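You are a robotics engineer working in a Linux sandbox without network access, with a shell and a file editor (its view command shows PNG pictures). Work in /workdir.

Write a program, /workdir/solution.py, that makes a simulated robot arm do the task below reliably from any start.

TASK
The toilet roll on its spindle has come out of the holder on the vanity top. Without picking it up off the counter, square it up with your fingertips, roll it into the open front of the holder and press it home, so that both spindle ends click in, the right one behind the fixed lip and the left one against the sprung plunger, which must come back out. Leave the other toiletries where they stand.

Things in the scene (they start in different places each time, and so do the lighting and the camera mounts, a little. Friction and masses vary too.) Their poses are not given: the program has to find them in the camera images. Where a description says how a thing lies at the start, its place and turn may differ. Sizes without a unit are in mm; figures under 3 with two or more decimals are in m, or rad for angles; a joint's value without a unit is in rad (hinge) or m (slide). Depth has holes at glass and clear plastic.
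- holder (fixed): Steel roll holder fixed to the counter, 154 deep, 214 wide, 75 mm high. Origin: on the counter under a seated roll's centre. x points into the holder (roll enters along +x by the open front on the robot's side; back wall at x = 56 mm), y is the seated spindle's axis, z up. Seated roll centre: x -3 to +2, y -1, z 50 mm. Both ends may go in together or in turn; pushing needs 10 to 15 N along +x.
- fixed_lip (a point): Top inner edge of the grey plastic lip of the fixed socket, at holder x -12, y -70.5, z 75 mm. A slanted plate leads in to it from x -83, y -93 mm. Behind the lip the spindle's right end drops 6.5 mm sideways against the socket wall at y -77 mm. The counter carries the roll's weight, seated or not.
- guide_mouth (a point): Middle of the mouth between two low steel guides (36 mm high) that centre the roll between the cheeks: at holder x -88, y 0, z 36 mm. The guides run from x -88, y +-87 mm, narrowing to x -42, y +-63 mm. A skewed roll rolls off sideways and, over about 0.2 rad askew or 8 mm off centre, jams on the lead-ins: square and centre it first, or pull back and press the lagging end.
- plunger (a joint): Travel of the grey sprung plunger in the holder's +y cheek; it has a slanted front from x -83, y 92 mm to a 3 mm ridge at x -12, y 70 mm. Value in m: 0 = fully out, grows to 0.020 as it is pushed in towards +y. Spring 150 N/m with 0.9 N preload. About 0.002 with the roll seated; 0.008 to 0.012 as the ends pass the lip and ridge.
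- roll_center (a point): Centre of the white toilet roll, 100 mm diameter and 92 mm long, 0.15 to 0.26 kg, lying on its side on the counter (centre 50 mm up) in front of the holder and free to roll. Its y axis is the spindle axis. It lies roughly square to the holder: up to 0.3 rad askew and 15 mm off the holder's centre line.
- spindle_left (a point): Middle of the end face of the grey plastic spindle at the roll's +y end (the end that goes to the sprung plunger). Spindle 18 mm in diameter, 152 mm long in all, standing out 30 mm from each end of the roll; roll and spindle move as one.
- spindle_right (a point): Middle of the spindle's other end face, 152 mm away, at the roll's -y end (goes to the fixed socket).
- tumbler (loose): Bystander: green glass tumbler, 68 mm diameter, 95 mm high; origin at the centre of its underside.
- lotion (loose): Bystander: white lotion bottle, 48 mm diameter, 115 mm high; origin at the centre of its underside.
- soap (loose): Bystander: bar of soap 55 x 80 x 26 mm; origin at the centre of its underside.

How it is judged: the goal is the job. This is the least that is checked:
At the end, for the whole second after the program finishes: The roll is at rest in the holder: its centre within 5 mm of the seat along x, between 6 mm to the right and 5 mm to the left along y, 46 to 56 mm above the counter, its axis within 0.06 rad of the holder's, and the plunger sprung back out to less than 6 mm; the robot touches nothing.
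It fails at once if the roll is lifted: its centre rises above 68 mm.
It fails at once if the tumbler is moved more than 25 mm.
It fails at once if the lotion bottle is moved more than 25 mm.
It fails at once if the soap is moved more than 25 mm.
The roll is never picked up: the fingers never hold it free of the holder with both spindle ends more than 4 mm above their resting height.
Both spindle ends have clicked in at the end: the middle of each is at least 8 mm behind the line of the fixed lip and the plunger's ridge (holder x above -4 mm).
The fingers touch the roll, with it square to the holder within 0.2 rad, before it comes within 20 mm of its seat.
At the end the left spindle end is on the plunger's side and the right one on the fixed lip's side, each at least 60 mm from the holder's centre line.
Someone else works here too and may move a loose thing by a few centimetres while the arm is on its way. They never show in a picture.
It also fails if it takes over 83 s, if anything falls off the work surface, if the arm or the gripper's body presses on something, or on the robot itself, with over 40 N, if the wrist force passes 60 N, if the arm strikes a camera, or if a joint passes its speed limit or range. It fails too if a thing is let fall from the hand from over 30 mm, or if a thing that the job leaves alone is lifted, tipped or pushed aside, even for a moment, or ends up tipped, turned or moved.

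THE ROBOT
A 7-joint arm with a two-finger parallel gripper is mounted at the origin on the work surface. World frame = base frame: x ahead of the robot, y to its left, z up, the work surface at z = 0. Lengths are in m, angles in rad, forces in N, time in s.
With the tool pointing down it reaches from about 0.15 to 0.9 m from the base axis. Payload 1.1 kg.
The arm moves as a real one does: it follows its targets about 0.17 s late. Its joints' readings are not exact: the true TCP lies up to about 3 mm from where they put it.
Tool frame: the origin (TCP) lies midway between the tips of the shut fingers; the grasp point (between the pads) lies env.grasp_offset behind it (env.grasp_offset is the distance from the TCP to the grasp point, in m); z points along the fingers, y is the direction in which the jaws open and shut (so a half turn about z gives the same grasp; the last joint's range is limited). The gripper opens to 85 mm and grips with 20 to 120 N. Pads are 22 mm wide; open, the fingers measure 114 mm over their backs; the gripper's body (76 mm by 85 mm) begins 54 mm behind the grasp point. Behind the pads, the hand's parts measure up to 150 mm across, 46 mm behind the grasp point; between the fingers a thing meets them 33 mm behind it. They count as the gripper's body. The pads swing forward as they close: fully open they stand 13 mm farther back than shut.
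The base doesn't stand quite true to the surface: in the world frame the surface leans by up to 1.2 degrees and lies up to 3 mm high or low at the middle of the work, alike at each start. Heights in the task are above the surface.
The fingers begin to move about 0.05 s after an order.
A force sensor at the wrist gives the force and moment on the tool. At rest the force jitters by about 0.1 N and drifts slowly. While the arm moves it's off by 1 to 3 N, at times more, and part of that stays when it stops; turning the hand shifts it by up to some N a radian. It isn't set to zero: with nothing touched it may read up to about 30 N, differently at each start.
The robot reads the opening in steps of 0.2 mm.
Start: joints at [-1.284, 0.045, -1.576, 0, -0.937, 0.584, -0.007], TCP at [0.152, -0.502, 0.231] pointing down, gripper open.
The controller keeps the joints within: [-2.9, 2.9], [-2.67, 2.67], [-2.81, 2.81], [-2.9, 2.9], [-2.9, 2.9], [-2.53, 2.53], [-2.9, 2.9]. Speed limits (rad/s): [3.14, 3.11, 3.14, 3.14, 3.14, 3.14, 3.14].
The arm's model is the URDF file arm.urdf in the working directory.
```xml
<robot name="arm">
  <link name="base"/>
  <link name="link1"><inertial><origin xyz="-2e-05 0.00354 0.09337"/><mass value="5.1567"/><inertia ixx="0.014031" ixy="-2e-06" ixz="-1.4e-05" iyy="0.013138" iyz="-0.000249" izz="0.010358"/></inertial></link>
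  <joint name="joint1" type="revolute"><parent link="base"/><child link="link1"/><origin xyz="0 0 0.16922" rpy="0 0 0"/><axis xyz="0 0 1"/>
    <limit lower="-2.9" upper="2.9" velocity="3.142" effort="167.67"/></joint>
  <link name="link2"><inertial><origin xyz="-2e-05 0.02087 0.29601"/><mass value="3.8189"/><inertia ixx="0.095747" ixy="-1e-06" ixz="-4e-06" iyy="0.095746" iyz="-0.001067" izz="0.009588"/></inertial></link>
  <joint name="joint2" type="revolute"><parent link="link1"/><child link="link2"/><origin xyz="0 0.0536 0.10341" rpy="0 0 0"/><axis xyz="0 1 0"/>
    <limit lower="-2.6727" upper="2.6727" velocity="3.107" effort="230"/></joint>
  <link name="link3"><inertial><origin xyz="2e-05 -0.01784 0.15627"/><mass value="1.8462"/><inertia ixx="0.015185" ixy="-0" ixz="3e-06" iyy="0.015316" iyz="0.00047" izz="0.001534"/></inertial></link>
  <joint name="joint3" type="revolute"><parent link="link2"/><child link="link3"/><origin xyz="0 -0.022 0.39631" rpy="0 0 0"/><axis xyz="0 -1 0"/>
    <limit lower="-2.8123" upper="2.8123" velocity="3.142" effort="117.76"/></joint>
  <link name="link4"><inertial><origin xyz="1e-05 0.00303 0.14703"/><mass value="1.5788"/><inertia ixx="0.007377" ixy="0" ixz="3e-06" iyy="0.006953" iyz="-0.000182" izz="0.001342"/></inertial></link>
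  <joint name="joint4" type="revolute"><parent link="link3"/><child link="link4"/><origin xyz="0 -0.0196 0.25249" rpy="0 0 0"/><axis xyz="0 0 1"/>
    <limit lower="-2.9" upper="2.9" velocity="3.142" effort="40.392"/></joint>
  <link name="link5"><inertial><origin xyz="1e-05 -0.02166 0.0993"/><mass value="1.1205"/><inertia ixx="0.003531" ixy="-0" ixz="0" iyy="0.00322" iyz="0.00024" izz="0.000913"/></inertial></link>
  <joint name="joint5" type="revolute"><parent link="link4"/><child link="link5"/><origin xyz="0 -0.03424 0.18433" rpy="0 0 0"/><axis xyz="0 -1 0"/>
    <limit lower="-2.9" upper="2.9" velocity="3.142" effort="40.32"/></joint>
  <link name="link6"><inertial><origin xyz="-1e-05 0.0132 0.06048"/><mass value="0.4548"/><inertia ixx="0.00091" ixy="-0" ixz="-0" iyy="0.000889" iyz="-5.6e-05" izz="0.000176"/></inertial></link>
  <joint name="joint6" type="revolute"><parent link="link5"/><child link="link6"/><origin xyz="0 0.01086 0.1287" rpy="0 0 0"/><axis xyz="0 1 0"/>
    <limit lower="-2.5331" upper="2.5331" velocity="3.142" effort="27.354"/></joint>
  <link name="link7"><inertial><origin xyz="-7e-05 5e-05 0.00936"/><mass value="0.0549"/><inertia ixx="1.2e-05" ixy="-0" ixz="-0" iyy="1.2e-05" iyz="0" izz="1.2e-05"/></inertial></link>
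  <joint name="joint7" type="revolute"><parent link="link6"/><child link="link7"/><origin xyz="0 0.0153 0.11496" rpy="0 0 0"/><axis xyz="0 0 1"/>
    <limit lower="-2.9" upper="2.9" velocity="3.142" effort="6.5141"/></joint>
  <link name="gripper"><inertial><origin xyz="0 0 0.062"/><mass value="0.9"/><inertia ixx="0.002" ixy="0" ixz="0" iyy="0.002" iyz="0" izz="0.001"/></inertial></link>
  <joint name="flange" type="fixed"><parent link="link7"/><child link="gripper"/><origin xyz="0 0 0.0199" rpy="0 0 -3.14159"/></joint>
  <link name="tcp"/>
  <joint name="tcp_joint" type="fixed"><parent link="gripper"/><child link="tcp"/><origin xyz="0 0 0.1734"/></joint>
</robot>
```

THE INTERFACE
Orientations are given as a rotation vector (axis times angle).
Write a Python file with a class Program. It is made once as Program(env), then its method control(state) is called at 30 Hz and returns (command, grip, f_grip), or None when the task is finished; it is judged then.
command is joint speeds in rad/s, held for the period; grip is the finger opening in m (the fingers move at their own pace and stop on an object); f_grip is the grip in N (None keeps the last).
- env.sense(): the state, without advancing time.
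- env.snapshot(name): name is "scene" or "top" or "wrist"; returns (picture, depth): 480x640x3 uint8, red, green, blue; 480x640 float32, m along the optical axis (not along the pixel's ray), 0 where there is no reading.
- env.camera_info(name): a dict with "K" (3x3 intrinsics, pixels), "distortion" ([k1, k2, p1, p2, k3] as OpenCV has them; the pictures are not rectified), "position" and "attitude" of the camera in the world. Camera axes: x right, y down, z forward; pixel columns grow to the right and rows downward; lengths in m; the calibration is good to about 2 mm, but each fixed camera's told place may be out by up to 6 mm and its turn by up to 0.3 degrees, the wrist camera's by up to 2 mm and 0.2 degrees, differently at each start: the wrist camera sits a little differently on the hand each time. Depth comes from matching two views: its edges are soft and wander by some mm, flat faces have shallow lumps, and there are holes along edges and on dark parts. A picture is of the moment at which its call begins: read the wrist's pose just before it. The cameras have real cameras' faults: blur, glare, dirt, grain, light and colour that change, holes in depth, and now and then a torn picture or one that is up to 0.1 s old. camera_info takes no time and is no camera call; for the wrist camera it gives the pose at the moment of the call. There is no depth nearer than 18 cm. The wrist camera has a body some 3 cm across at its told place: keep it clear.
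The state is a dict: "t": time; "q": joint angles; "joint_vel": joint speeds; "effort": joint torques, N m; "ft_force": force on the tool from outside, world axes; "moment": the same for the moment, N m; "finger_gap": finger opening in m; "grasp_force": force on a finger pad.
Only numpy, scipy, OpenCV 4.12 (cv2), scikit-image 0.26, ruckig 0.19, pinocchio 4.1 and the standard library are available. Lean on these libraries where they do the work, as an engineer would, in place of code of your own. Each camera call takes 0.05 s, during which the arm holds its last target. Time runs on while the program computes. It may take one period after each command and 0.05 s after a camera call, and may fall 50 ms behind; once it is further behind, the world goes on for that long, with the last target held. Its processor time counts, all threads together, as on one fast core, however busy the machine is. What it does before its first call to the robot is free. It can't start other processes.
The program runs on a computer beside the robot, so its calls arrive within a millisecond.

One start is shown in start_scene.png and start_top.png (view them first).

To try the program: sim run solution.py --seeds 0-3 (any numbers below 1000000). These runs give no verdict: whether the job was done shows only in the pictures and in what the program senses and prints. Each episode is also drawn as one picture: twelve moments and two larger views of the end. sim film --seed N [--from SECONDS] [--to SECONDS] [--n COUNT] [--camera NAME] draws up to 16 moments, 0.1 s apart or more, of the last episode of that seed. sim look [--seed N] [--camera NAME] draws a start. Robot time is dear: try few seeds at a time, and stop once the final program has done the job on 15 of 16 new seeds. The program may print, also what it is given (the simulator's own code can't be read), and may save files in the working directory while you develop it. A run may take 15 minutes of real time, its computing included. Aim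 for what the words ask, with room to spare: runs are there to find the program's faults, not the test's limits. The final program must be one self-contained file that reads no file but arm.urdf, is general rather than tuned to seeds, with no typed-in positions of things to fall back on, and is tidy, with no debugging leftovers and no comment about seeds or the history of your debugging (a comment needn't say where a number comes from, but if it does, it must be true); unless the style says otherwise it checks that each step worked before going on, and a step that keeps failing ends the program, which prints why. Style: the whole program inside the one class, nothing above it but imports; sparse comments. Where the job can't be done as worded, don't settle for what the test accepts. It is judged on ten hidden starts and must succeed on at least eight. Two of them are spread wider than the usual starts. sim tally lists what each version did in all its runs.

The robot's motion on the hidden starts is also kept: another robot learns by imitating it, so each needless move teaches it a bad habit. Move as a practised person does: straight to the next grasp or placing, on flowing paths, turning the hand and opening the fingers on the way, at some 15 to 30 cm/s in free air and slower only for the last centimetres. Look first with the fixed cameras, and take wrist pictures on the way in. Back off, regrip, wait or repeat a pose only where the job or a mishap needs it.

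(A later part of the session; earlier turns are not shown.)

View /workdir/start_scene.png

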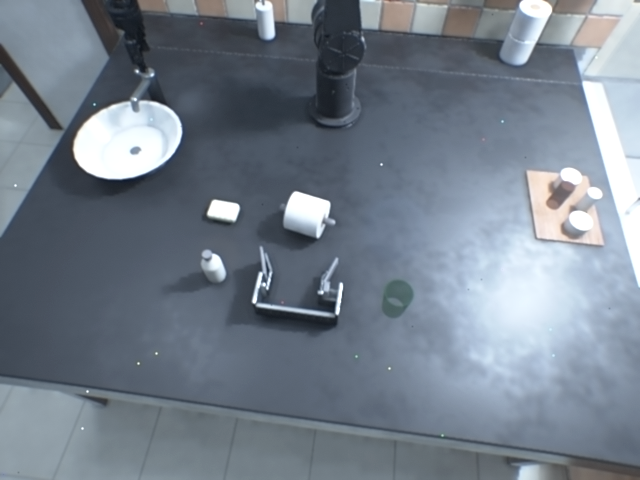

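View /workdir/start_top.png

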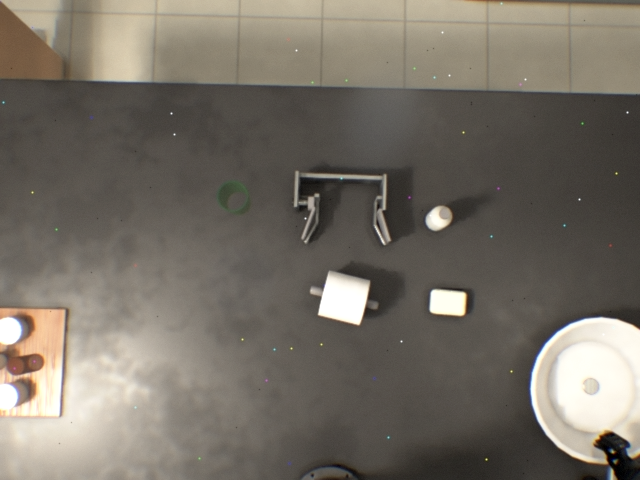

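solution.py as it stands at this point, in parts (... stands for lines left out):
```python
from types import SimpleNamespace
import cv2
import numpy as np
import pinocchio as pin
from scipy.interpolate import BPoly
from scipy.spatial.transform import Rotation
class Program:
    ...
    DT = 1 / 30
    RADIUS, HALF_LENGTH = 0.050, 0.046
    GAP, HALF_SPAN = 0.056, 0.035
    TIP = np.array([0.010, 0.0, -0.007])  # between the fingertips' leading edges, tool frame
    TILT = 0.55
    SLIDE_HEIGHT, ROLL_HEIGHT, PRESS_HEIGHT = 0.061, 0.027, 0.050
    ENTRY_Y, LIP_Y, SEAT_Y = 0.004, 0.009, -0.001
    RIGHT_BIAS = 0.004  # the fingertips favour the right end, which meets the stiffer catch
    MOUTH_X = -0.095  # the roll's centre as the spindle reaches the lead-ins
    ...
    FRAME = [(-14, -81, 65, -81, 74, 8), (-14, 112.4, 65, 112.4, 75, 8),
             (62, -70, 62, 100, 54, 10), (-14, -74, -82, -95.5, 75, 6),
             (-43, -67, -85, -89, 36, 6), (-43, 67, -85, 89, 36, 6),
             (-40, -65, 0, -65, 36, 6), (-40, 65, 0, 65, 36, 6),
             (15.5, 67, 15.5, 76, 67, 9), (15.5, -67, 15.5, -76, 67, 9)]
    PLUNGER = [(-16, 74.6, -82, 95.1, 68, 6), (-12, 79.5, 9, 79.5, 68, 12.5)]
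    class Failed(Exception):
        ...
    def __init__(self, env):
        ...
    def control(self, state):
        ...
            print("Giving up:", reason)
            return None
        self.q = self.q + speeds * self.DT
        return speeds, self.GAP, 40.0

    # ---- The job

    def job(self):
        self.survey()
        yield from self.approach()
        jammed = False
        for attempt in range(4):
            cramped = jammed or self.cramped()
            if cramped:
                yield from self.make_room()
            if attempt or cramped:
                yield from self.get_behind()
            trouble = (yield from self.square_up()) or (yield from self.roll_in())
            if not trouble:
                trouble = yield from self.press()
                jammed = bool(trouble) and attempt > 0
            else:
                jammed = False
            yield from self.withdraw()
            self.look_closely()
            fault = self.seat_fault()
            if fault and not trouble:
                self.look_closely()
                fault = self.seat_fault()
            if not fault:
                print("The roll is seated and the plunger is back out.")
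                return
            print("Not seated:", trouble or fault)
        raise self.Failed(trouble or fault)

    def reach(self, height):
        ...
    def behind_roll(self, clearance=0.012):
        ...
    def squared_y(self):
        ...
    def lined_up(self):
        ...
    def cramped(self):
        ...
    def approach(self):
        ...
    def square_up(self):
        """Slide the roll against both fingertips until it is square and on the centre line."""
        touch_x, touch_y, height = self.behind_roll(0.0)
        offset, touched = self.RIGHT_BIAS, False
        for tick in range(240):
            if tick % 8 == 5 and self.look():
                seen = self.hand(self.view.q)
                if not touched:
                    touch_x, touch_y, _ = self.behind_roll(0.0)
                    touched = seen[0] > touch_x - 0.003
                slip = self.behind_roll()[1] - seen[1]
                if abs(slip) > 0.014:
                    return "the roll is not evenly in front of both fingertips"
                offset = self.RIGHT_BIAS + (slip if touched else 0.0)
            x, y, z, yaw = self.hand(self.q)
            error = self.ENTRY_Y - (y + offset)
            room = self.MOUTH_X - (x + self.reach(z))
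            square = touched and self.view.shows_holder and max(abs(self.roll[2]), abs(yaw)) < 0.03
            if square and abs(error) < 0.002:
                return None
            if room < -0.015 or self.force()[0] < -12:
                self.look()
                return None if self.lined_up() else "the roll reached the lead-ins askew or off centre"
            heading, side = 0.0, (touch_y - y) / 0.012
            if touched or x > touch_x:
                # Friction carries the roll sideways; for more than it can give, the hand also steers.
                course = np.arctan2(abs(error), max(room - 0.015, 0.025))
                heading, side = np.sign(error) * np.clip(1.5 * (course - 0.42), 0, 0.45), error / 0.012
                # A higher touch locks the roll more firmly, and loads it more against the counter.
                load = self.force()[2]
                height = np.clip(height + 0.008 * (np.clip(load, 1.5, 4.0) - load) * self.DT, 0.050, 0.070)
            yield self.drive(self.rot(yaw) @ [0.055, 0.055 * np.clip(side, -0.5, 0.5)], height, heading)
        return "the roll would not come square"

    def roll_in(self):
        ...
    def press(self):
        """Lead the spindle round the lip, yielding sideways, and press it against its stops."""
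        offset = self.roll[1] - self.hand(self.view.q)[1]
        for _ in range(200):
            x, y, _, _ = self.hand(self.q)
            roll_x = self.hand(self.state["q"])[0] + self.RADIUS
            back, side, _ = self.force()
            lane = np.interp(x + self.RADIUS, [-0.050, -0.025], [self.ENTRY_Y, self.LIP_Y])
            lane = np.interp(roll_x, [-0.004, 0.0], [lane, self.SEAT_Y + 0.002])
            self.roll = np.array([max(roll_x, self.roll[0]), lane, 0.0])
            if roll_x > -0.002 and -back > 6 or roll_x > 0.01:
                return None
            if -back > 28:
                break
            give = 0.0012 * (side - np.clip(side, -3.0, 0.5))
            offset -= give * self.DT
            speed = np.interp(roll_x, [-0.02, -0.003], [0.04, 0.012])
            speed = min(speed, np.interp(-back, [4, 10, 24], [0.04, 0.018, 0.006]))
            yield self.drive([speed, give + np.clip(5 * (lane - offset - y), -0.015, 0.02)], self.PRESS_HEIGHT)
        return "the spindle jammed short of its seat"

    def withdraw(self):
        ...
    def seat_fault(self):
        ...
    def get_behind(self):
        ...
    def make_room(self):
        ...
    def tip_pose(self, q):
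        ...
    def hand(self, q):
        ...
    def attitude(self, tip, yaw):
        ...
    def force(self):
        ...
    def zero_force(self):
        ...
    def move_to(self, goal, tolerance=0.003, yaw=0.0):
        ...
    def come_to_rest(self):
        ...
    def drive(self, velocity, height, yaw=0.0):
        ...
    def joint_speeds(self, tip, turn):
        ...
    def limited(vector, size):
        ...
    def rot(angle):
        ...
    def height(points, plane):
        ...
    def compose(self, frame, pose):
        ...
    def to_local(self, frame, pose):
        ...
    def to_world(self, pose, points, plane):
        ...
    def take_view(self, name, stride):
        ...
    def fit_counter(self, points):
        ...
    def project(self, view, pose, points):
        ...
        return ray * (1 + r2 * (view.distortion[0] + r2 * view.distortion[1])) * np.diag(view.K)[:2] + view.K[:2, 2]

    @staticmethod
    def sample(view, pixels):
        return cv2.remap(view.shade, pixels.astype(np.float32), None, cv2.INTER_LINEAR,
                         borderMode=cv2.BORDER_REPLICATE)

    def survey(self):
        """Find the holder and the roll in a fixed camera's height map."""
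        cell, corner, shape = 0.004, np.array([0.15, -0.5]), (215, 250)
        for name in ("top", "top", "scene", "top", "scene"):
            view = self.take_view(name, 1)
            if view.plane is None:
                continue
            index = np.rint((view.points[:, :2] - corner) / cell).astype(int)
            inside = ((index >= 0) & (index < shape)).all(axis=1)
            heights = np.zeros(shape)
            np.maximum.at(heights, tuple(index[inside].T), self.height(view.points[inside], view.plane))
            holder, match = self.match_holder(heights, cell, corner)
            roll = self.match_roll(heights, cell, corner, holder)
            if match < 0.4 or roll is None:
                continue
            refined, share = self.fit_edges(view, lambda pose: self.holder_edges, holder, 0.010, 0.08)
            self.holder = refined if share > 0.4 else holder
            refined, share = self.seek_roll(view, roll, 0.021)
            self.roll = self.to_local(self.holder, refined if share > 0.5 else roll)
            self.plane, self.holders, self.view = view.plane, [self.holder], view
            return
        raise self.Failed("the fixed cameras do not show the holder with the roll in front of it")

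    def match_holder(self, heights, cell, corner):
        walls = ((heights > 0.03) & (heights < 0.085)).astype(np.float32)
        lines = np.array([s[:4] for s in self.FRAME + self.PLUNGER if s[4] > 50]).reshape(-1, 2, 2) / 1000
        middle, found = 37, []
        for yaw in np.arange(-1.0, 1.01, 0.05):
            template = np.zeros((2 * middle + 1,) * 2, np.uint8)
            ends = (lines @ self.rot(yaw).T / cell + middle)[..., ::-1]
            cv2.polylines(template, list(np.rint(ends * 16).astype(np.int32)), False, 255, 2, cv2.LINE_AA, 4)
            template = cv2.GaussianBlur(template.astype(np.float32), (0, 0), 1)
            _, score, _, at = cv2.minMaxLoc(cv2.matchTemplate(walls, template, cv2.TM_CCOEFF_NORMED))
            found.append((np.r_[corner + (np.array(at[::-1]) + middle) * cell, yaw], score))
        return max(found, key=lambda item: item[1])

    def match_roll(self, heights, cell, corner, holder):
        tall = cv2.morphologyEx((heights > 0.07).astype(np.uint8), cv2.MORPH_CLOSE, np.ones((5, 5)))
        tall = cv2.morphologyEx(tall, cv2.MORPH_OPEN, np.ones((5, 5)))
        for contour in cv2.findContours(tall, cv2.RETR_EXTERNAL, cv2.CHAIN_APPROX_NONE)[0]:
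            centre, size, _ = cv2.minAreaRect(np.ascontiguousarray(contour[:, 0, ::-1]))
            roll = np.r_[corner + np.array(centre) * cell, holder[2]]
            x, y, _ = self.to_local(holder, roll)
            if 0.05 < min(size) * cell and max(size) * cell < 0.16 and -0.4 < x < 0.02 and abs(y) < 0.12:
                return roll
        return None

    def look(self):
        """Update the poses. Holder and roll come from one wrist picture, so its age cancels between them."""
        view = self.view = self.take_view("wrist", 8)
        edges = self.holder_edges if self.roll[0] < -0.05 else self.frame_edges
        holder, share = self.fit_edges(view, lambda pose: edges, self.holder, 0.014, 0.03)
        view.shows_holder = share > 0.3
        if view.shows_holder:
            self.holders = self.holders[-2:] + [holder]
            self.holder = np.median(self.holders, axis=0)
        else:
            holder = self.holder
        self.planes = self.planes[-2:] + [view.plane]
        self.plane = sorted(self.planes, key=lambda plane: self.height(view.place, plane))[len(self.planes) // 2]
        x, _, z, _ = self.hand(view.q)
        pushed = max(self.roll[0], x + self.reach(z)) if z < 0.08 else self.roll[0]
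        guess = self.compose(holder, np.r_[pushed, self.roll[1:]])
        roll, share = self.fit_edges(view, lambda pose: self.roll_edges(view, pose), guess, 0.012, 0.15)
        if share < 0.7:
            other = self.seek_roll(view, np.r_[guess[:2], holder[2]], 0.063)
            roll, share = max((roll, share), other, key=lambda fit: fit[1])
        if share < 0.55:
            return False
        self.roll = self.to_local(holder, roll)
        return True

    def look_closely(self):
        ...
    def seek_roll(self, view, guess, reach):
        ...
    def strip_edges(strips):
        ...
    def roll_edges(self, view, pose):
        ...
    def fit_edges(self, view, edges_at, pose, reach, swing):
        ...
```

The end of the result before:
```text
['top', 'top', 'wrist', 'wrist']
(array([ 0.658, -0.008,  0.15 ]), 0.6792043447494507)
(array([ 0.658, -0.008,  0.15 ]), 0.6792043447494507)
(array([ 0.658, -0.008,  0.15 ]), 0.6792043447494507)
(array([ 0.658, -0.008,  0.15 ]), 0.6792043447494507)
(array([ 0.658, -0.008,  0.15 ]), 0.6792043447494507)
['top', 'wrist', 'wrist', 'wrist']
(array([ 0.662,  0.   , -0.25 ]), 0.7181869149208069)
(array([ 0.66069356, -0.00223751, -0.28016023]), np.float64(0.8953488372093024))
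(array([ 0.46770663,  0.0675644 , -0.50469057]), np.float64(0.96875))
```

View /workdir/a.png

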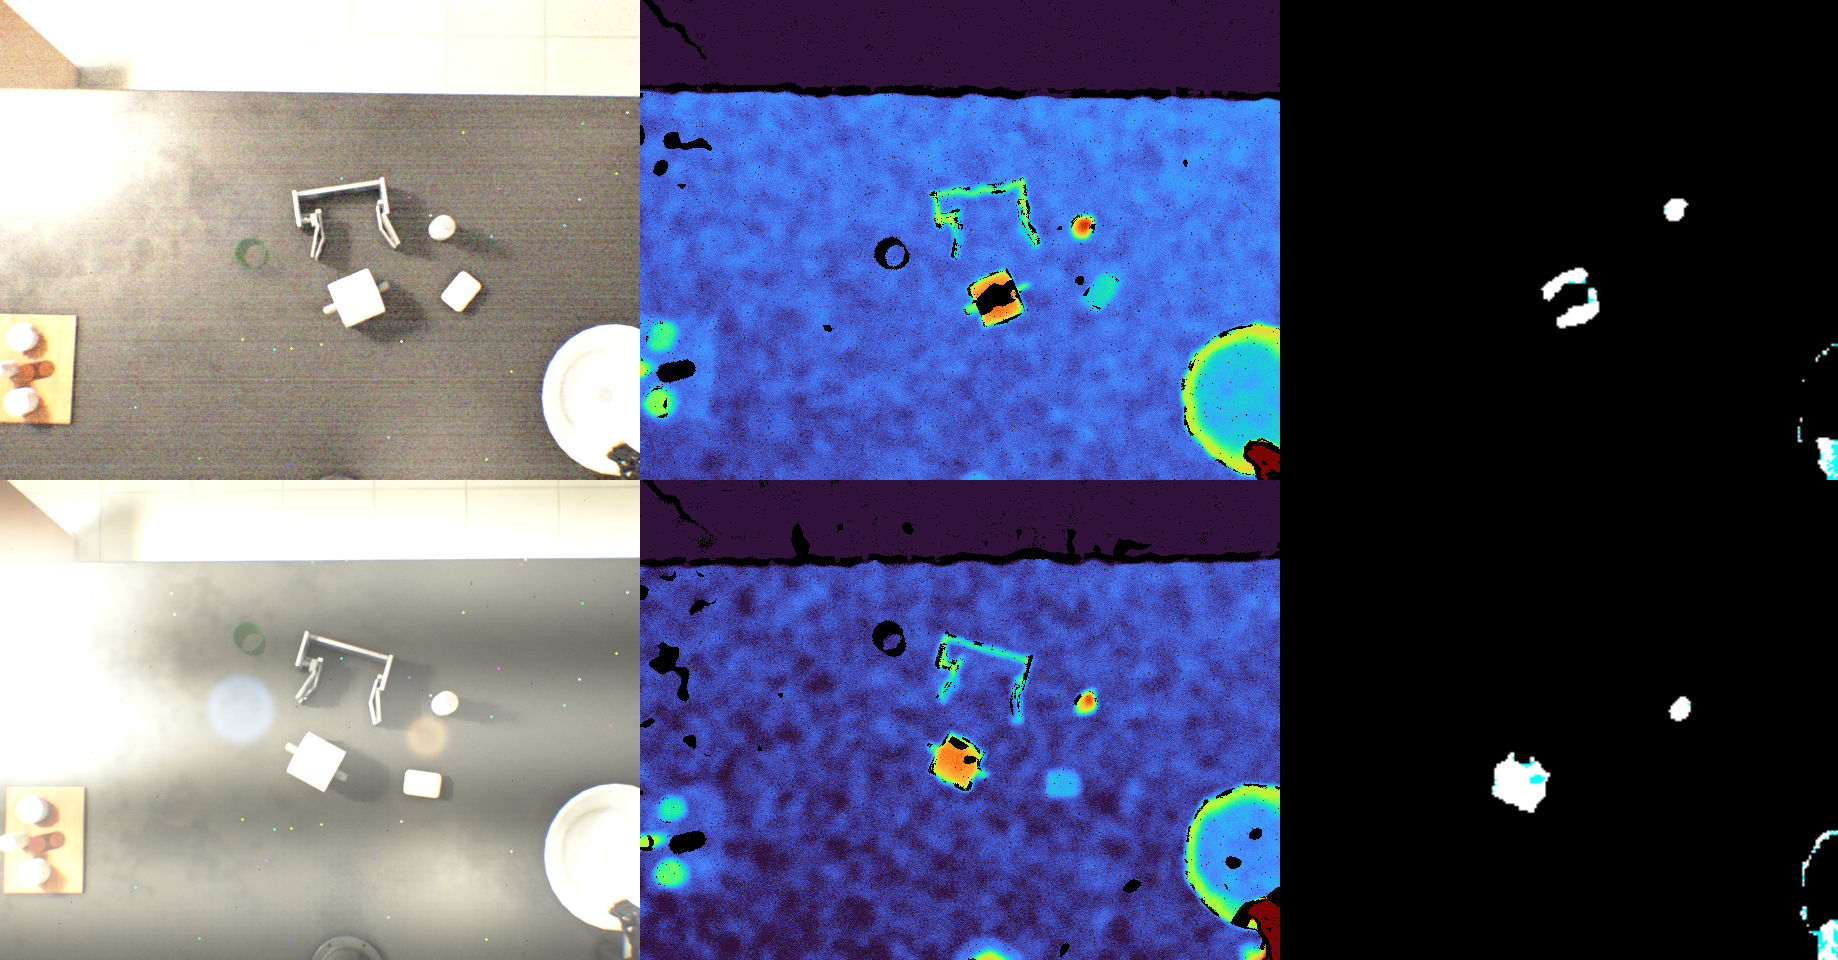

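```bash
cd /workdir; cat > ed3.py <<'E'
s=open('solution.py').read()
a=s.index('    def survey'); b=s.index('        lines = np.array([s[:4]')
s=s[:a]+'''    def survey(self):
        """Find the holder and the roll with a fixed camera: roughly by depth, then by their edges."""
        for name in ("top", "scene") * 3:
            view = self.take_view(name, 1)
            if view.plane is None:
                continue
            rough, match = self.match_holder(view)
            holder, share = self.fit_edges(view, lambda pose: self.holder_edges, rough, 0.010, 0.08)
            if match < 0.3 or share < 0.35:
                continue
            x, y = ((view.points[:, :2] - holder[:2]) @ self.rot(holder[2])).T
            in_lane = (x > -0.38) & (x < 0.05) & (np.abs(y) < np.where(x < -0.1, 0.11, 0.055))
            tall = in_lane & (np.abs(self.height(view.points, view.plane) - 0.085) < 0.03)
            if tall.sum() < 30:
                continue
            roll, share = self.seek_roll(view, np.r_[view.points[tall, :2].mean(axis=0), holder[2]], 0.049)
            if share < 0.55:
                continue
            self.holder, self.holders, self.roll = holder, [holder], self.to_local(holder, roll)
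            self.plane, self.view = view.plane, view
            return
        raise self.Failed("the fixed cameras do not show the holder with the roll in front of it")

    def match_holder(self, view):
        cell, corner, walls = 0.004, np.array([0.15, -0.5]), np.zeros((215, 250), np.float32)
        heights = self.height(view.points, view.plane)
        index = np.rint((view.points[(heights > 0.025) & (heights < 0.085), :2] - corner) / cell).astype(int)
        walls[tuple(index[((index >= 0) & (index < walls.shape)).all(axis=1)].T)] = 1
'''+s[b:]
a=s.index('    def match_roll'); b=s.index('    def look(self')
s=s[:a]+s[b:]
open('solution.py','w').write(s)
E
python ed3.py; python off.py | tail -14
cat > stress.txt <<'E'

_Q=Program
class Program(_Q):
    # shove the roll somewhere bad with the robot, go away, then run the real job with a survey that is out of date
    def job(s):
        k=int(s.env.camera_info('top')['position'][2]*1e5)
        ty,tx,fake={137254:(-.04,-.15,[.0,.035,.1]),138608:(.05,-.16,[.035,-.02,-.2]),137574:(.03,-.115,[-.03,0,0]),138325:(-.025,-.115,[.0,.03,0])}[k]
        s.VERB=0; s.survey(); yield from s.approach()
        s.ENTRY_Y=ty; s.MOUTH_X=tx-.01; yield from s.square_up()
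        x,y,z,w=s.hand(s.q)
        while s.hand(s.q)[0]<tx-.05: yield s.drive([.05,0],z,w)
        del s.ENTRY_Y,s.MOUTH_X
        x,y,z,w=s.hand(s.q); yield from s.come_to_rest(); yield from s.move_to([x-.04,y,z],.01,w); yield from s.move_to([-.3,-.25,.22]);yield from s.move_to([-.3,-.4,.22]); yield from s.come_to_rest()
        s.VERB=1; sv=s.survey
        def f(): sv(); print('TRUE',s.roll); s.roll=s.roll+fake; del s.survey
        s.survey=f; s.log=[]
        yield from super().job()
E
sed -i 's/g=s.steps.gi_yieldfrom; ph/g=s.steps.gi_yieldfrom; g=g.gi_yieldfrom if g is not None and g.__name__=="job" else g; ph/' hook.txt
cat solution.py hook.txt stress.txt > st.py; sim run st.py --seeds 4,5,10,11 | cut -c1-200
```

```text
[ 0.671 -0.064  0.049] [-0.205 -0.002 -0.204] [ 0.671 -0.061  0.045] [-0.21  -0.004 -0.231] 
[ 0.696 -0.061 -0.247] [-0.188  0.007 -0.264] [ 0.692 -0.057 -0.251] [-0.187  0.005 -0.267] 
[ 0.714 -0.011 -0.298] [-0.18   0.012  0.146] [ 0.713 -0.011 -0.297] [-0.183  0.01   0.115] 
[0.661 0.21  0.269] [-0.195 -0.001 -0.05 ] [0.672 0.205 0.27 ] [-0.197  0.001 -0.094] 
[ 0.682  0.004 -0.256] [-0.188 -0.003 -0.19 ] [ 0.68   0.003 -0.26 ] [-0.19  -0.006 -0.218] 
[ 0.668  0.132 -0.132] [-0.205 -0.002 -0.269] [ 0.67   0.13  -0.135] [-0.208 -0.005 -0.282] 
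[ 0.679 -0.127 -0.073] [-0.174  0.004 -0.102] [-0.173  0.004 -0.095]
[ 0.699 -0.031 -0.162] [-0.198  0.011  0.196] [-0.197  0.01   0.194]
[ 0.658 -0.009  0.164] [-0.183  0.012  0.257] [-0.178  0.011  0.251]
[ 0.638  0.058 -0.212] [-0.193 -0.01   0.212] [-0.189 -0.011  0.2  ]
[ 0.682  0.004 -0.256] [-0.188 -0.003 -0.19 ] [-0.185 -0.005 -0.183]
[ 0.668  0.132 -0.132] [-0.205 -0.002 -0.269] [-0.206 -0.004 -0.277]
[0.628 0.041 0.171] [-0.177 -0.003 -0.074] [-0.178 -0.004 -0.07 ]
[ 0.661 -0.002 -0.28 ] [-0.205  0.013 -0.23 ] [-0.202  0.012 -0.214]
seed 4: ran (23.37 s, 0.07 s of it while the program computed)
  peaks (forces smoothed over 0.04 s; joint_speed as a share of its limit): {'wrist_N': 19.72, 'joint_speed': 0.63}
  printed:
    0.00 approach roll [-187.604   -2.979   -0.19 ] H [ 0.682  0.004 -0.256]
    3.08 square_up roll [-182.49    -4.912   -0.191] q [ 0.53 -0.25 -2.41 -0.63 -0.86 -0.2   1.2 ]
    5.14 come_to_rest roll [-116.306   30.475   -0.001]
    5.36 move_to roll [-116.306   30.475   -0.001]
    8.66 come_to_rest roll [-116.306   30.475   -0.001]
    TRUE [-0.107  0.029 -0.033]
    8.82 approach roll [-136.544   28.818   -0.033]
     look 10.28 approach () True [0.6  0.12 0.78] roll [-103.68    29.431   -0.056] hand [-228.2 -104.6  154.8  -12.3] H [ 683.5    7.9 -236.3] F [ 0.4 -0.  -0.3] 77ms
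     look 10.62 approach () True [0.68 0.88] roll [-104.403   28.14    -0.044] hand [-213.7  -33.   115.    -6.9] H [ 693.4   17.7 -245.1] F [-0.4 -1.6 -0.5] 38ms
     look 10.94 approach () True [0.71 0.89] roll [-105.133   28.035   -0.035] hand [-189.9   10.3   84.7   -3.5] H [ 683.6    5.7 -244.7] F [ 0.2 -0.6  0.4] 41ms
    11.16 make_room roll [-105.133   28.035   -0.035]
     look 15.89 make_room () True [0.97 0.83] roll [-139.937   28.9     -0.036] hand [-141.5   29.9  114.3  -32. ] H [ 684.2    4.5 -253.8] F [ 0.  -0.8 -0.6] 48ms
    15.89 get_behind roll [-139.937   28.9     -0.036]
    17.04 square_up roll [-139.937   28.9     -0.036] q [ 0.51 -0.06 -2.24 -0.64 -0.93 -0.3   1.21]
     look 17.21 square_up () True [0.67 1.  ] roll [-137.472   28.338   -0.032] hand [-200.5   26.    65.4    9.1] H [ 681.7    5.  -253.3] F [-0.1 -0.3 -0.1] 31ms
     look 17.52 square_up () True [0.82 0.94] roll [-139.305   28.49    -0.028] hand [-189.6   26.2   60.9   -1.2] H [ 686.     2.7 -260.5] F [-1.9 -0.8  1.5] 42ms
     look 17.84 square_up () True [0.82 0.91] roll [-120.177   22.611   -0.07 ] hand [-173.    22.3   63.2 -115.9] H [ 683.9    2.2 -265.1] F [-2.   0.2  2.5] 44ms
     look 18.16 square_up () True [0.86 0.88] roll [-105.783   12.639   -0.072] hand [-160.2   12.2   63.5 -154.8] H [ 684.2    3.8 -249.3] F [-1.4  1.2  1.8] 40ms
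     look 18.48 square_up () True [0.81 0.92] roll [-94.585   4.138  -0.039] hand [-146.3    2.8   62.7  -56.4] H [ 683.9    4.1 -250.6] F [-1.8  1.2  2.3] 43ms
     look 18.76 square_up () True [0.78 0.86] roll [-84.625   0.632  -0.021] hand [-135.1   -1.9   63.9  -16.3] H [ 684.7    4.2 -252.7] F [-2.1 -0.3  2.5] 44ms
     look 18.76 square_up () True [0.79 0.88] roll [-82.231   0.754  -0.017] hand [-132.9   -2.2   63.8  -10.6] H [ 684.9    4.2 -252.4] F [-2.1 -0.3  2.5] 39ms
    18.76 roll_in roll [-82.231   0.754  -0.017]
    19.36 press roll [-57.246   4.274   0.   ]
    20.96 withdraw roll [0.888 1.    0.   ]
     look 22.02 withdraw () True [0.68 1.  ] roll [ 3.028 -0.633  0.005] hand [-85.3   2.6  62.    0.7] H [ 684.2    4.4 -254.4] F [-0.2  0.3  0.1] 36ms
    SEAT None [ 3.028 -0.633  0.005] plunger 2.0 [0.68 1.   1.  ] {'square_up': [2.9, 1.8, 2.7], 'roll_in': [2.4, 1.1, 3.4], 'press': [4.9, 4.6, 1.9]}
    The roll is seated and the plunger is back out.
    22.02 end roll [ 3.028 -0.633  0.005]
    data/r_137574.pkl
seed 5: ran (23.65 s, 0.13 s of it while the program computed)
  peaks (forces smoothed over 0.04 s; joint_speed as a share of its limit): {'wrist_N': 18.79, 'joint_speed': 0.63}
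  printed:
    0.00 approach roll [-204.878   -2.143   -0.269] H [ 0.668  0.132 -0.132]
    3.31 square_up roll [-202.733   -5.269   -0.281] q [ 0.88 -0.21 -2.39 -0.68 -0.92 -0.16  1.45]
    5.06 end roll [-149.864  -18.307    0.024]
    5.67 come_to_rest roll [-149.864  -18.307    0.024]
    5.84 move_to roll [-149.864  -18.307    0.024]
    8.84 come_to_rest roll [-149.864  -18.307    0.024]
    TRUE [-0.111 -0.023 -0.004]
    9.01 approach roll [-111.039    7.481   -0.004]
     look 10.45 approach () True [0.81 0.69 0.8 ] roll [-112.209  -23.753   -0.024] hand [-211.7 -128.6  162.2   -7.2] H [ 669.4  137.  -121.2] F [-0.4  0.7 -0.2] 68ms
     look 10.80 approach () True [0.87 1.  ] roll [-111.441  -24.085   -0.005] hand [-202.4  -66.6  122.6   -4.4] H [ 667.8  135.4 -126.4] F [ 0.7  0.5 -0.6] 42ms
     look 11.12 approach () True [0.77 1.  ] roll [-110.96   -23.861   -0.005] hand [-193.1  -38.4   85.4   -5.2] H [ 667.   135.2 -123.7] F [ 0.4  0.5 -0.1] 40ms
    11.30 make_room roll [-110.96   -23.861   -0.005]
     look 15.80 make_room () True [0.94 0.77] roll [-147.118  -22.019    0.001] hand [-146.   -25.7  112.6    0.9] H [ 668.7  134.5 -130. ] F [-0.2 -0.5 -1. ] 44ms
    15.80 get_behind roll [-147.118  -22.019    0.001]
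    16.98 square_up roll [-147.118  -22.019    0.001] q [ 0.67 -0.11 -2.29 -0.65 -0.97 -0.31  1.26]
     look 17.15 square_up () True [0.85 1.  ] roll [-145.846  -22.377   -0.001] hand [-206.2  -26.2   65.7    0.7] H [ 667.4  135.5 -127. ] F [ 0.4 -0.2 -0.1] 32ms
     look 17.47 square_up () True [0.84 0.75] roll [-144.186  -21.276    0.003] hand [-195.2  -25.7   61.4   13.2] H [ 669.7  134.3 -125.6] F [-1.2 -0.2  1.3] 39ms
     look 17.78 square_up () True [0.86 0.89] roll [-128.556  -11.373    0.082] hand [-181.4  -19.9   62.   134. ] H [ 669.8  136.  -116.5] F [-0.7 -0.1 -0.3] 40ms
     look 18.10 square_up () True [0.87 0.91] roll [-116.166   -4.719    0.128] hand [-168.2  -11.4   63.3  147.4] H [ 669.5  133.8 -133.8] F [-0.4 -0.7  0.8] 38ms
     look 18.42 square_up () True [0.8  0.88] roll [-103.32    -2.998    0.058] hand [-154.3   -1.7   65.5   51.4] H [ 669.5  133.6 -133.1] F [-1.2 -0.1  1.7] 40ms
     look 18.73 square_up () True [0.78 0.89] roll [-89.849   0.784   0.008] hand [-140.3    4.5   67.5   11.6] H [ 669.5  134.1 -129.7] F [-0.9 -0.5  1.2] 36ms
    18.73 roll_in roll [-89.849   0.784   0.008]
     look 18.88 roll_in () True [0.75 0.92] roll [-82.633   4.362   0.014] hand [-133.1    8.2   67.9    4. ] H [ 669.1  133.9 -130.3] F [-1.2 -0.1  2.1] 44ms
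    19.43 press roll [-56.941   4.267   0.   ]
    21.17 withdraw roll [-0.467  1.934  0.   ]
     look 22.30 withdraw () True [0.62 1.  ] roll [ 1.967 -1.117 -0.002] hand [-86.   13.9  62.    1.1] H [ 669.1  134.2 -130.5] F [-0.1  0.5  0.3] 39ms
    SEAT None [ 1.967 -1.117 -0.002] plunger 1.8 [0.62 1.   0.96] {'square_up': [1.8, 1.4, 1.7], 'roll_in': [1.7, 0.8, 2.2], 'press': [12.1, 10.3, 1.9]}
    The roll is seated and the plunger is back out.
    22.30 end roll [ 1.967 -1.117 -0.002]
    data/r_138325.pkl
seed 10: ran (23.36 s, 0.14 s of it while the program computed)
  peaks (forces smoothed over 0.04 s; joint_speed as a share of its limit): {'wrist_N': 17.74, 'joint_speed': 0.67}
  printed:
    0.00 approach roll [-193.168  -10.003    0.212] H [ 0.638  0.058 -0.212]
    3.05 square_up roll [-185.964  -11.391    0.207] q [ 0.71 -0.42 -2.52 -0.63 -0.9  -0.13  1.3 ]
    4.42 come_to_rest roll [-144.072  -28.113    0.223]
    4.63 move_to roll [-144.072  -28.113    0.223]
    7.53 come_to_rest roll [-144.072  -28.113    0.223]
    TRUE [-0.139 -0.031  0.184]
    7.70 approach roll [-138.979    4.176    0.284]
     look 9.07 approach () True [0.78 0.52 0.94] roll [-135.902  -31.224    0.168] hand [-243.4 -161.2  158.9   -8.3] H [ 638.6   60.9 -206.1] F [-0.2 -0.8 -0. ] 70ms
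     look 9.43 approach () True [0.77 0.86] roll [-134.537  -30.442    0.18 ] hand [-234.4  -90.   118.    -2.3] H [ 635.9   60.3 -201.6] F [-0.5 -1.4  0.4] 38ms
     look 9.74 approach () True [0.63 0.94] roll [-134.964  -30.45     0.18 ] hand [-220.1  -53.9   85.1   -6.4] H [ 636.1   59.2 -201.8] F [-0.1 -0.8  0.6] 38ms
    9.96 make_room roll [-134.964  -30.45     0.18 ]
     look 14.26 make_room () True [0.97 0.81] roll [-170.664  -37.511    0.187] hand [-170.3  -36.6  113.5  183.2] H [ 637.9   58.1 -213.7] F [-0.1 -0.4 -0.6] 44ms
    14.26 get_behind roll [-170.664  -37.511    0.187]
    15.47 square_up roll [-170.664  -37.511    0.187] q [ 0.6  -0.38 -2.49 -0.61 -1.02 -0.3   1.21]
     look 15.64 square_up () True [0.86 1.  ] roll [-168.858  -37.006    0.178] hand [-235.8  -50.7   65.1    1.6] H [ 635.7   58.8 -203.2] F [-0.1 -0.5 -0.1] 32ms
     look 15.96 square_up () True [0.9  0.84] roll [-171.31   -36.826    0.169] hand [-225.4  -50.7   61.2   13.6] H [ 638.6   59.3 -196.9] F [ 0.4 -0.1  0. ] 29ms
     look 16.27 square_up () True [0.83 0.95] roll [-160.742  -33.767    0.11 ] hand [-210.3  -42.7   62.7  131.8] H [ 637.5   60.5 -191.9] F [-0.6 -1.3  1.9] 35ms
     look 16.59 square_up () True [0.87 0.86] roll [-147.275  -22.543    0.17 ] hand [-198.8  -35.1   62.4  275. ] H [ 637.6   60.1 -193.4] F [-0.7 -1.1  1.9] 33ms
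     look 16.91 square_up () True [0.87 0.92] roll [-136.979  -12.157    0.219] hand [-188.   -26.5   62.7  355.6] H [ 638.8   58.6 -206.4] F [-0.7 -1.5  1.5] 39ms
     look 17.23 square_up () True [0.85 0.97] roll [-127.224   -2.057    0.213] hand [-177.9  -16.5   62.7  318.2] H [ 637.7   57.3 -216.5] F [-0.5 -1.3  1.8] 33ms
     look 17.54 square_up () True [0.89 1.  ] roll [-113.924    3.06     0.204] hand [-165.7   -4.2   65.6  199. ] H [ 637.7   56.7 -221.3] F [0.7 0.3 0.2] 43ms
     look 17.86 square_up () True [0.9  0.94] roll [-104.689    4.567    0.175] hand [-154.     2.2   65.7   66.8] H [ 640.4   55.5 -234. ] F [-0.9  0.6  1.7] 48ms
     look 18.18 square_up () True [0.83 0.94] roll [-93.105   3.087   0.005] hand [-140.9    7.8   68.6   13.8] H [ 638.7   57.3 -212.9] F [-1.3 -0.7  2.1] 39ms
    18.18 roll_in roll [-93.105   3.087   0.005]
     look 18.32 roll_in () True [0.8  0.94] roll [-86.083   4.696  -0.002] hand [-133.8   10.3   68.9   -0.5] H [ 638.5   57.3 -214.6] F [-1.7 -0.5  3.1] 39ms
    18.88 press roll [-59.012   4.114   0.   ]
    20.84 withdraw roll [2.606 1.    0.   ]
     look 22.01 withdraw () True [0.68 1.  ] roll [ 3.031 -0.545  0.004] hand [-82.2  11.6  62.1   1.9] H [ 637.8   57.7 -215.4] F [ 0.1 -0.7  0. ] 37ms
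    SEAT None [ 3.031 -0.545  0.004] plunger 1.7 [0.68 1.   1.  ] {'square_up': [1.3, 1.6, 2.1], 'roll_in': [1.9, 1.0, 3.1], 'press': [14.5, 10.3, 1.9]}
    The roll is seated and the plunger is back out.
    22.01 end roll [ 3.031 -0.545  0.004]
    data/r_137254.pkl
seed 11: ran (17.12 s, 0.13 s of it while the program computed)
  peaks (forces smoothed over 0.04 s; joint_speed as a share of its limit): {'wrist_N': 14.86, 'joint_speed': 0.67}
  printed:
    0.00 approach roll [-204.74    13.461   -0.23 ] H [ 0.661 -0.002 -0.28 ]
    3.08 square_up roll [-199.434   11.712   -0.216] q [ 0.69 -0.28 -2.44 -0.67 -0.9  -0.14  1.4 ]
    4.20 end roll [-165.923    8.225   -0.206]
    4.48 come_to_rest roll [-165.923    8.225   -0.206]
    4.65 move_to roll [-165.923    8.225   -0.206]
    8.02 come_to_rest roll [-165.923    8.225   -0.206]
    TRUE [-0.153  0.007 -0.222]
    8.18 approach roll [-118.328  -13.145   -0.422]
     look 9.62 approach () True [0.81 0.16 0.86] roll [-150.6      6.537   -0.24 ] hand [-224.1 -129.6  155.9   -5.6] H [ 664.3   -0.2 -280.8] F [-0.6 -0.8  0.1] 73ms
     look 9.97 approach () True [0.78 0.8 ] roll [-149.654    6.821   -0.238] hand [-230.7  -48.   116.8   -3.3] H [ 662.3   -0.1 -276.9] F [-0.8 -0.   0.4] 36ms
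     look 10.28 approach () True [0.86 1.  ] roll [-148.663    5.906   -0.224] hand [-234.8   -0.3   85.3   -0.3] H [ 660.5   -1.2 -285. ] F [-0.1  0.  -0.1] 45ms
    10.50 square_up roll [-148.663    5.906   -0.224] q [ 0.56 -0.15 -2.33 -0.67 -0.93 -0.26  1.31]
     look 10.67 square_up () True [0.91 1.  ] roll [-150.506    5.897   -0.222] hand [-217.2   13.3   62.3    2.7] H [ 662.    -3.  -289.8] F [-0.3 -0.4  0.4] 30ms
     look 10.98 square_up () True [0.92 0.97] roll [-147.653    6.807   -0.183] hand [-201.2   12.8   62.5    7.6] H [ 663.3   -3.4 -288.9] F [-1.1 -0.6  1.4] 42ms
     look 11.30 square_up () True [0.91 0.98] roll [-138.709    8.745   -0.028] hand [-188.2    6.5   63.1    4.2] H [ 663.5   -3.5 -290.3] F [-1.  -0.5  1.3] 37ms
    11.42 roll_in roll [-138.709    8.745   -0.028]
     look 12.15 roll_in () True [0.66 0.7 ] roll [-92.097   7.374  -0.003] hand [-136.4    1.9   28.3    1.2] H [ 664.4   -3.3 -288.4] F [-0.3  0.   1.1] 31ms
    12.57 press roll [-55.963   4.372   0.   ]
    14.63 withdraw roll [3.632 1.    0.   ]
     look 15.77 withdraw () True [0.66 0.98] roll [ 2.798 -0.699  0.008] hand [-83.3   0.3  61.7   1.3] H [ 664.2   -2.4 -289.3] F [-0.1 -0.7  0.7] 30ms
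    SEAT None [ 2.798 -0.699  0.008] plunger 1.8 [0.66 0.98 1.  ] {'square_up': [1.6, 0.8, 1.8], 'roll_in': [2.3, 1.2, 2.8], 'press': [11.4, 6.9, 1.7]}
    The roll is seated and the plunger is back out.
    15.77 end roll [ 2.798 -0.699  0.008]
    data/r_138608.pkl
seed 4 drawn, picture: /workdir/pics/film_26_4.png
seed 5 drawn, picture: /workdir/pics/film_26_5.png
seed 10 drawn, picture: /workdir/pics/film_26_10.png
seed 11 drawn, picture: /workdir/pics/film_26_11.png
4 run
```

```bash
cd /workdir; cat > ed4.py <<'E'
s=open('solution.py').read()
def rep(a,b):
    global s
    assert s.count(a)==1,a
    s=s.replace(a,b)
rep('''0, 0.45), error / 0.012
''','''0, 0.45), error / 0.012
                heading = np.clip(heading, min(0.0, self.roll[2] - 0.2), max(0.0, self.roll[2] + 0.2))
''')
rep('''            if roll_x > -0.002 and -back > 6 or roll_x > 0.01:
''','''            home = (roll_x > -0.002 and -back > 6) or roll_x > 0.01
            if home and abs(lane - offset - y) < 0.002:
''')
rep('''            speed = min(speed, np.interp(-back''','''            speed = 0.0 if home else min(speed, np.interp(-back''')
rep('''            if not trouble:
                trouble = yield from self.press()
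                jammed = bool(trouble) and attempt > 0
            else:
                jammed = False
''','''            jammed = False
            if not trouble:
                trouble = yield from self.press()
                jammed = bool(trouble) and attempt > 0
''')
rep('''    def job(self):
''','''    def job(self):
        """Each pushing step returns None, or what went wrong."""
''')
open('solution.py','w').write(s)
E
python ed4.py
cat > stress2.txt <<'E'

_Q=Program
class Program(_Q):
    VERB=0; n=0; m=0
    def mode(s): return {137254:0,138608:1,137574:2,138325:3}[int(s.env.camera_info('top')['position'][2]*1e5)]
    def press(s):
        s.n+=1; k=s.mode()
        if k==0 and s.n==1:
            s.view.q=s.state['q']
        if k in(0,1) and s.n<=1+k:
            for v in super().press():
                if s.hand(s.q)[0]>-.072: return 'forced'
                yield v
        if k in (2,3) and s.n==1:
            w=.3 if k==2 else -.3
            while s.hand(s.q)[0]<-.075 and s.force()[0]>-15: yield s.drive([.03,0],.06,w)
            return 'forced skew'
        return (yield from super().press())
E
cat solution.py hook.txt stress2.txt > st.py; sim run st.py --seeds 4,5,10,11 | cut -c1-200 | grep -v drawn
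cat solution.py hook.txt | sed 's/VERB=1/VERB=0/' > dev.py; sim run dev.py --seeds 20-27 | grep -E "ran|peaks|approach|square_up roll|SEAT|Not|Giv|look" | cut -c1-200
```

```text
seed 4: ran (31.73 s, 0.13 s of it while the program computed)
  peaks (forces smoothed over 0.04 s; joint_speed as a share of its limit): {'wrist_N': 15.93, 'joint_speed': 0.6}
  printed:
    0.00 approach roll [-187.604   -2.979   -0.19 ] H [ 0.682  0.004 -0.256]
    3.08 square_up roll [-182.49    -4.912   -0.191] q [ 0.53 -0.25 -2.41 -0.63 -0.86 -0.2   1.2 ]
    4.19 roll_in roll [-155.004    5.764    0.002]
    5.62 press roll [-87.322   6.549   0.006]
    6.39 withdraw roll [-87.322   6.549   0.006]
    SEAT the roll lies at x -29 mm, y 4 mm, 0.23 rad askew [-29.109   4.096   0.228] plunger -5.6 [0.81 0.14 1.  ] {'square_up': [2.3, 1.8, 2.6], 'roll_in': [2.3, 1.3, 3.7], 'press': [4.0, 5.4, 2.3]}
    Not seated: forced skew
    8.06 make_room roll [-29.109   4.096   0.228]
    23.06 get_behind roll [-165.005  -27.621    0.233]
    24.27 square_up roll [-165.005  -27.621    0.233] q [ 0.38 -0.25 -2.4  -0.57 -0.91 -0.29  1.04]
    26.66 roll_in roll [-90.158   5.955   0.007]
    27.36 press roll [-56.453   4.343   0.   ]
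    29.26 withdraw roll [1.076 1.    0.   ]
    SEAT None [ 2.89 -0.5   0.01] plunger 2.0 [0.67 0.98 1.  ] {'square_up': [3.4, 3.0, 3.4], 'roll_in': [3.1, 1.3, 3.7], 'press': [10.5, 5.4, 2.3]}
    The roll is seated and the plunger is back out.
    30.32 end roll [ 2.89 -0.5   0.01]
    data/r_137574.pkl
seed 5: ran (26.12 s, 0.1 s of it while the program computed)
  peaks (forces smoothed over 0.04 s; joint_speed as a share of its limit): {'wrist_N': 22.2, 'joint_speed': 0.56}
  printed:
    0.00 approach roll [-204.878   -2.143   -0.269] H [ 0.668  0.132 -0.132]
    3.33 square_up roll [-203.245   -5.357   -0.274] q [ 0.89 -0.21 -2.39 -0.69 -0.92 -0.15  1.47]
    4.45 roll_in roll [-177.762    4.072   -0.028]
    6.15 press roll [-84.593   8.071  -0.01 ]
    6.95 withdraw roll [-84.593   8.071  -0.01 ]
    SEAT the roll lies at x -18 mm, y -2 mm, -0.27 rad askew [-17.51   -1.659  -0.267] plunger 4.2 [0.72 0.17 0.97] {'square_up': [1.5, 0.6, 1.3], 'roll_in': [1.9, 0.9, 2.0], 'press': [5.0, 5.0, 1.3]}
    Not seated: forced skew
    7.65 make_room roll [-17.51   -1.659  -0.267]
     look 24.72 make_room () False [0.87 0.3  0.5 ] roll [-127.324   60.902   -0.949] hand [-127.3   59.7  113.2 -950.5] H [ 667.7  133.1 -128. ] F [-0.6 -0.5 -1.6] 83ms
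    24.72 end roll [-129.61    56.574   -1.228]
    data/r_138325.pkl
seed 10: ran (11.85 s, 0.08 s of it while the program computed)
  peaks (forces smoothed over 0.04 s; joint_speed as a share of its limit): {'wrist_N': 13.25, 'joint_speed': 0.63}
  printed:
    0.00 approach roll [-193.168  -10.003    0.212] H [ 0.638  0.058 -0.212]
    3.05 square_up roll [-185.964  -11.391    0.207] q [ 0.71 -0.42 -2.52 -0.63 -0.9  -0.13  1.3 ]
    4.45 roll_in roll [-160.627   -6.711    0.004]
    5.73 press roll [-56.434   4.374   0.   ]
    6.40 withdraw roll [-27.589   9.      0.   ]
    SEAT the roll lies at x -22 mm, y 4 mm, 0.00 rad askew [-22.184   4.271   0.003] plunger 4.2 [0.82 1.  ] {'square_up': [2.0, 1.8, 2.4], 'roll_in': [2.1, 2.0, 2.9], 'press': [2.7, 2.7, 1.7]}
    Not seated: forced
    7.20 get_behind roll [-22.184   4.271   0.003]
    7.62 press roll [-22.997   6.842   0.   ]
    9.37 withdraw roll [3.567 1.    0.   ]
    SEAT None [ 3.166 -0.458  0.008] plunger 2.0 [0.64 1.   0.96] {'square_up': [2.0, 1.8, 2.4], 'roll_in': [2.1, 2.0, 2.9], 'press': [11.8, 6.5, 1.8]}
    The roll is seated and the plunger is back out.
    10.50 end roll [ 3.166 -0.458  0.008]
    data/r_137254.pkl
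seed 11: ran (20.61 s, 0.07 s of it while the program computed)
  peaks (forces smoothed over 0.04 s; joint_speed as a share of its limit): {'wrist_N': 17.28, 'joint_speed': 0.55}
  printed:
    0.00 approach roll [-204.74    13.461   -0.23 ] H [ 0.661 -0.002 -0.28 ]
    3.08 square_up roll [-199.143   12.335   -0.222] q [ 0.69 -0.28 -2.44 -0.67 -0.9  -0.14  1.39]
    4.19 roll_in roll [-173.859    9.394    0.003]
    5.79 press roll [-58.506   4.064   0.   ]
    6.49 withdraw roll [-27.77   9.     0.  ]
    SEAT the roll lies at x -53 mm, y -0 mm, -0.02 rad askew [-52.606  -0.176  -0.017] plunger 0.4 [0.76 0.16 1.  ] {'square_up': [2.0, 1.0, 1.6], 'roll_in': [2.4, 1.0, 2.5], 'press': [3.3, 1.5, 1.1]}
    Not seated: forced
    7.62 get_behind roll [-52.606  -0.176  -0.017]
    7.81 roll_in roll [-60.253   0.143  -0.012]
    8.18 press roll [-59.122   4.24    0.   ]
    8.84 withdraw roll [-27.426   9.      0.   ]
    SEAT the roll lies at x -47 mm, y -0 mm, -0.02 rad askew [-46.661  -0.41   -0.018] plunger 0.2 [0.76 0.45 1.  ] {'square_up': [2.0, 1.0, 1.6], 'roll_in': [2.4, 1.0, 2.5], 'press': [3.3, 1.9, 1.5]}
    Not seated: forced
    9.47 make_room roll [-46.661  -0.41   -0.018]
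    13.89 get_behind roll [-89.958   2.183  -0.013]
    15.11 square_up roll [-89.958   2.183  -0.013] q [ 0.37 -0.03 -2.22 -0.61 -0.89 -0.29  1.11]
    15.59 roll_in roll [-89.214   2.024  -0.002]
    16.23 press roll [-58.112   4.111   0.   ]
    18.12 withdraw roll [2.681 1.    0.   ]
    SEAT None [ 2.949 -0.551  0.008] plunger 1.8 [0.69 0.98 1.  ] {'square_up': [2.0, 1.0, 1.6], 'roll_in': [2.4, 1.0, 2.7], 'press': [10.0, 5.0, 1.5]}
    The roll is seated and the plunger is back out.
    19.26 end roll [ 2.949 -0.551  0.008]
    data/r_138608.pkl
4 run
seed 20: ran (9.79 s, 0.07 s of it while the program computed)
  peaks (forces smoothed over 0.04 s; joint_speed as a share of its limit): {'wrist_N': 11.64, 'joint_speed': 0.47}
    0.00 approach roll [-194.132  -12.983    0.292] H [ 0.672 -0.099  0.016]
    2.44 square_up roll [-190.517  -13.423    0.295] q [-0.74 -0.28 -2.4   0.6  -0.99 -0.28 -1.19]
    SEAT None [ 2.463 -0.939  0.004] plunger 1.9 [0.69 0.98 1.  ] {'square_up': [2.1, 1.3, 2.0], 'roll_in': [2.0, 1.1, 2.6], 'press': [5.9, 5.0, 1.9]}
seed 21: ran (9.91 s, 0.07 s of it while the program computed)
  peaks (forces smoothed over 0.04 s; joint_speed as a share of its limit): {'wrist_N': 12.3, 'joint_speed': 0.39}
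    0.00 approach roll [-188.332   14.793   -0.233] H [ 0.675 -0.093 -0.247]
    2.84 square_up roll [-183.321   13.53    -0.228] q [ 0.21 -0.38 -2.47 -0.41 -0.86 -0.28  0.73]
    SEAT None [ 3.085 -0.636  0.008] plunger 2.1 [0.68 1.   0.96] {'square_up': [2.1, 0.9, 2.1], 'roll_in': [1.9, 0.9, 3.3], 'press': [6.4, 2.8, 1.6]}
seed 22: ran (10.26 s, 0.07 s of it while the program computed)
  peaks (forces smoothed over 0.04 s; joint_speed as a share of its limit): {'wrist_N': 10.28, 'joint_speed': 0.49}
    0.00 approach roll [-193.219   14.29     0.203] H [0.639 0.022 0.087]
    2.91 square_up roll [-189.214   14.758    0.201] q [-0.22 -0.47 -2.5   0.29 -1.08 -0.48 -0.51]
    SEAT None [ 2.842 -0.643  0.005] plunger 1.9 [0.61 1.   1.  ] {'square_up': [1.3, 0.9, 2.2], 'roll_in': [1.4, 0.7, 2.8], 'press': [5.7, 4.8, 2.0]}
seed 23: ran (10.5 s, 0.08 s of it while the program computed)
  peaks (forces smoothed over 0.04 s; joint_speed as a share of its limit): {'wrist_N': 12.69, 'joint_speed': 0.46}
    0.00 approach roll [-187.531   12.675   -0.185] H [ 0.69   0.11  -0.235]
    3.42 square_up roll [-179.965    9.288   -0.159] q [ 0.84 -0.05 -2.24 -0.7  -0.95 -0.16  1.53]
    SEAT None [ 3.887 -0.571  0.008] plunger 1.3 [0.57 0.98 0.92] {'square_up': [1.0, 1.1, 1.8], 'roll_in': [1.4, 0.9, 2.7], 'press': [9.6, 3.3, 1.6]}
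seed 24: ran (9.72 s, 0.06 s of it while the program computed)
  peaks (forces smoothed over 0.04 s; joint_speed as a share of its limit): {'wrist_N': 11.67, 'joint_speed': 0.26}
    0.00 approach roll [-189.988    2.487   -0.247] H [ 0.711 -0.043  0.007]
    2.79 square_up roll [-183.635    0.741   -0.246] q [-0.25 -0.24 -2.34  0.29 -0.94 -0.41 -0.49]
    SEAT None [ 2.937 -0.923  0.007] plunger 1.5 [0.57 1.   1.  ] {'square_up': [2.1, 1.7, 2.0], 'roll_in': [2.3, 1.1, 2.7], 'press': [5.9, 4.5, 2.4]}
seed 25: ran (9.98 s, 0.08 s of it while the program computed)
  peaks (forces smoothed over 0.04 s; joint_speed as a share of its limit): {'wrist_N': 9.53, 'joint_speed': 0.33}
    0.00 approach roll [-210.112   -9.449    0.168] H [ 0.695 -0.086 -0.073]
    2.62 square_up roll [-202.456  -10.821    0.177] q [-0.45 -0.33 -2.41  0.38 -0.97 -0.4  -0.66]
    SEAT None [ 2.379 -1.414 -0.001] plunger 1.1 [0.67 1.   0.96] {'square_up': [1.7, 0.9, 1.3], 'roll_in': [1.7, 0.9, 1.8], 'press': [5.4, 4.3, 1.7]}
seed 26: ran (8.92 s, 0.07 s of it while the program computed)
  peaks (forces smoothed over 0.04 s; joint_speed as a share of its limit): {'wrist_N': 9.29, 'joint_speed': 0.49}
    0.00 approach roll [-179.092    1.175   -0.2  ] H [ 0.688 -0.109  0.125]
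    2.51 square_up roll [-177.354   -0.188   -0.188] q [-0.7  -0.14 -2.3   0.64 -0.97 -0.27 -1.27]
    SEAT None [ 2.326 -1.093  0.005] plunger 1.8 [0.64 1.   1.  ] {'square_up': [2.3, 0.6, 2.0], 'roll_in': [2.3, 0.6, 3.0], 'press': [7.9, 3.5, 3.1]}
seed 27: ran (9.43 s, 0.08 s of it while the program computed)
  peaks (forces smoothed over 0.04 s; joint_speed as a share of its limit): {'wrist_N': 6.89, 'joint_speed': 0.29}
    0.00 approach roll [-177.03     8.175   -0.175] H [ 0.707 -0.134 -0.106]
    2.78 square_up roll [-173.733    7.956   -0.173] q [-0.34 -0.2  -2.32  0.26 -0.91 -0.41 -0.43]
    SEAT None [ 2.531 -0.693  0.003] plunger 2.4 [0.69 1.   1.  ] {'square_up': [2.8, 0.9, 2.4], 'roll_in': [3.2, 1.0, 3.6], 'press': [7.2, 3.2, 2.6]}
```

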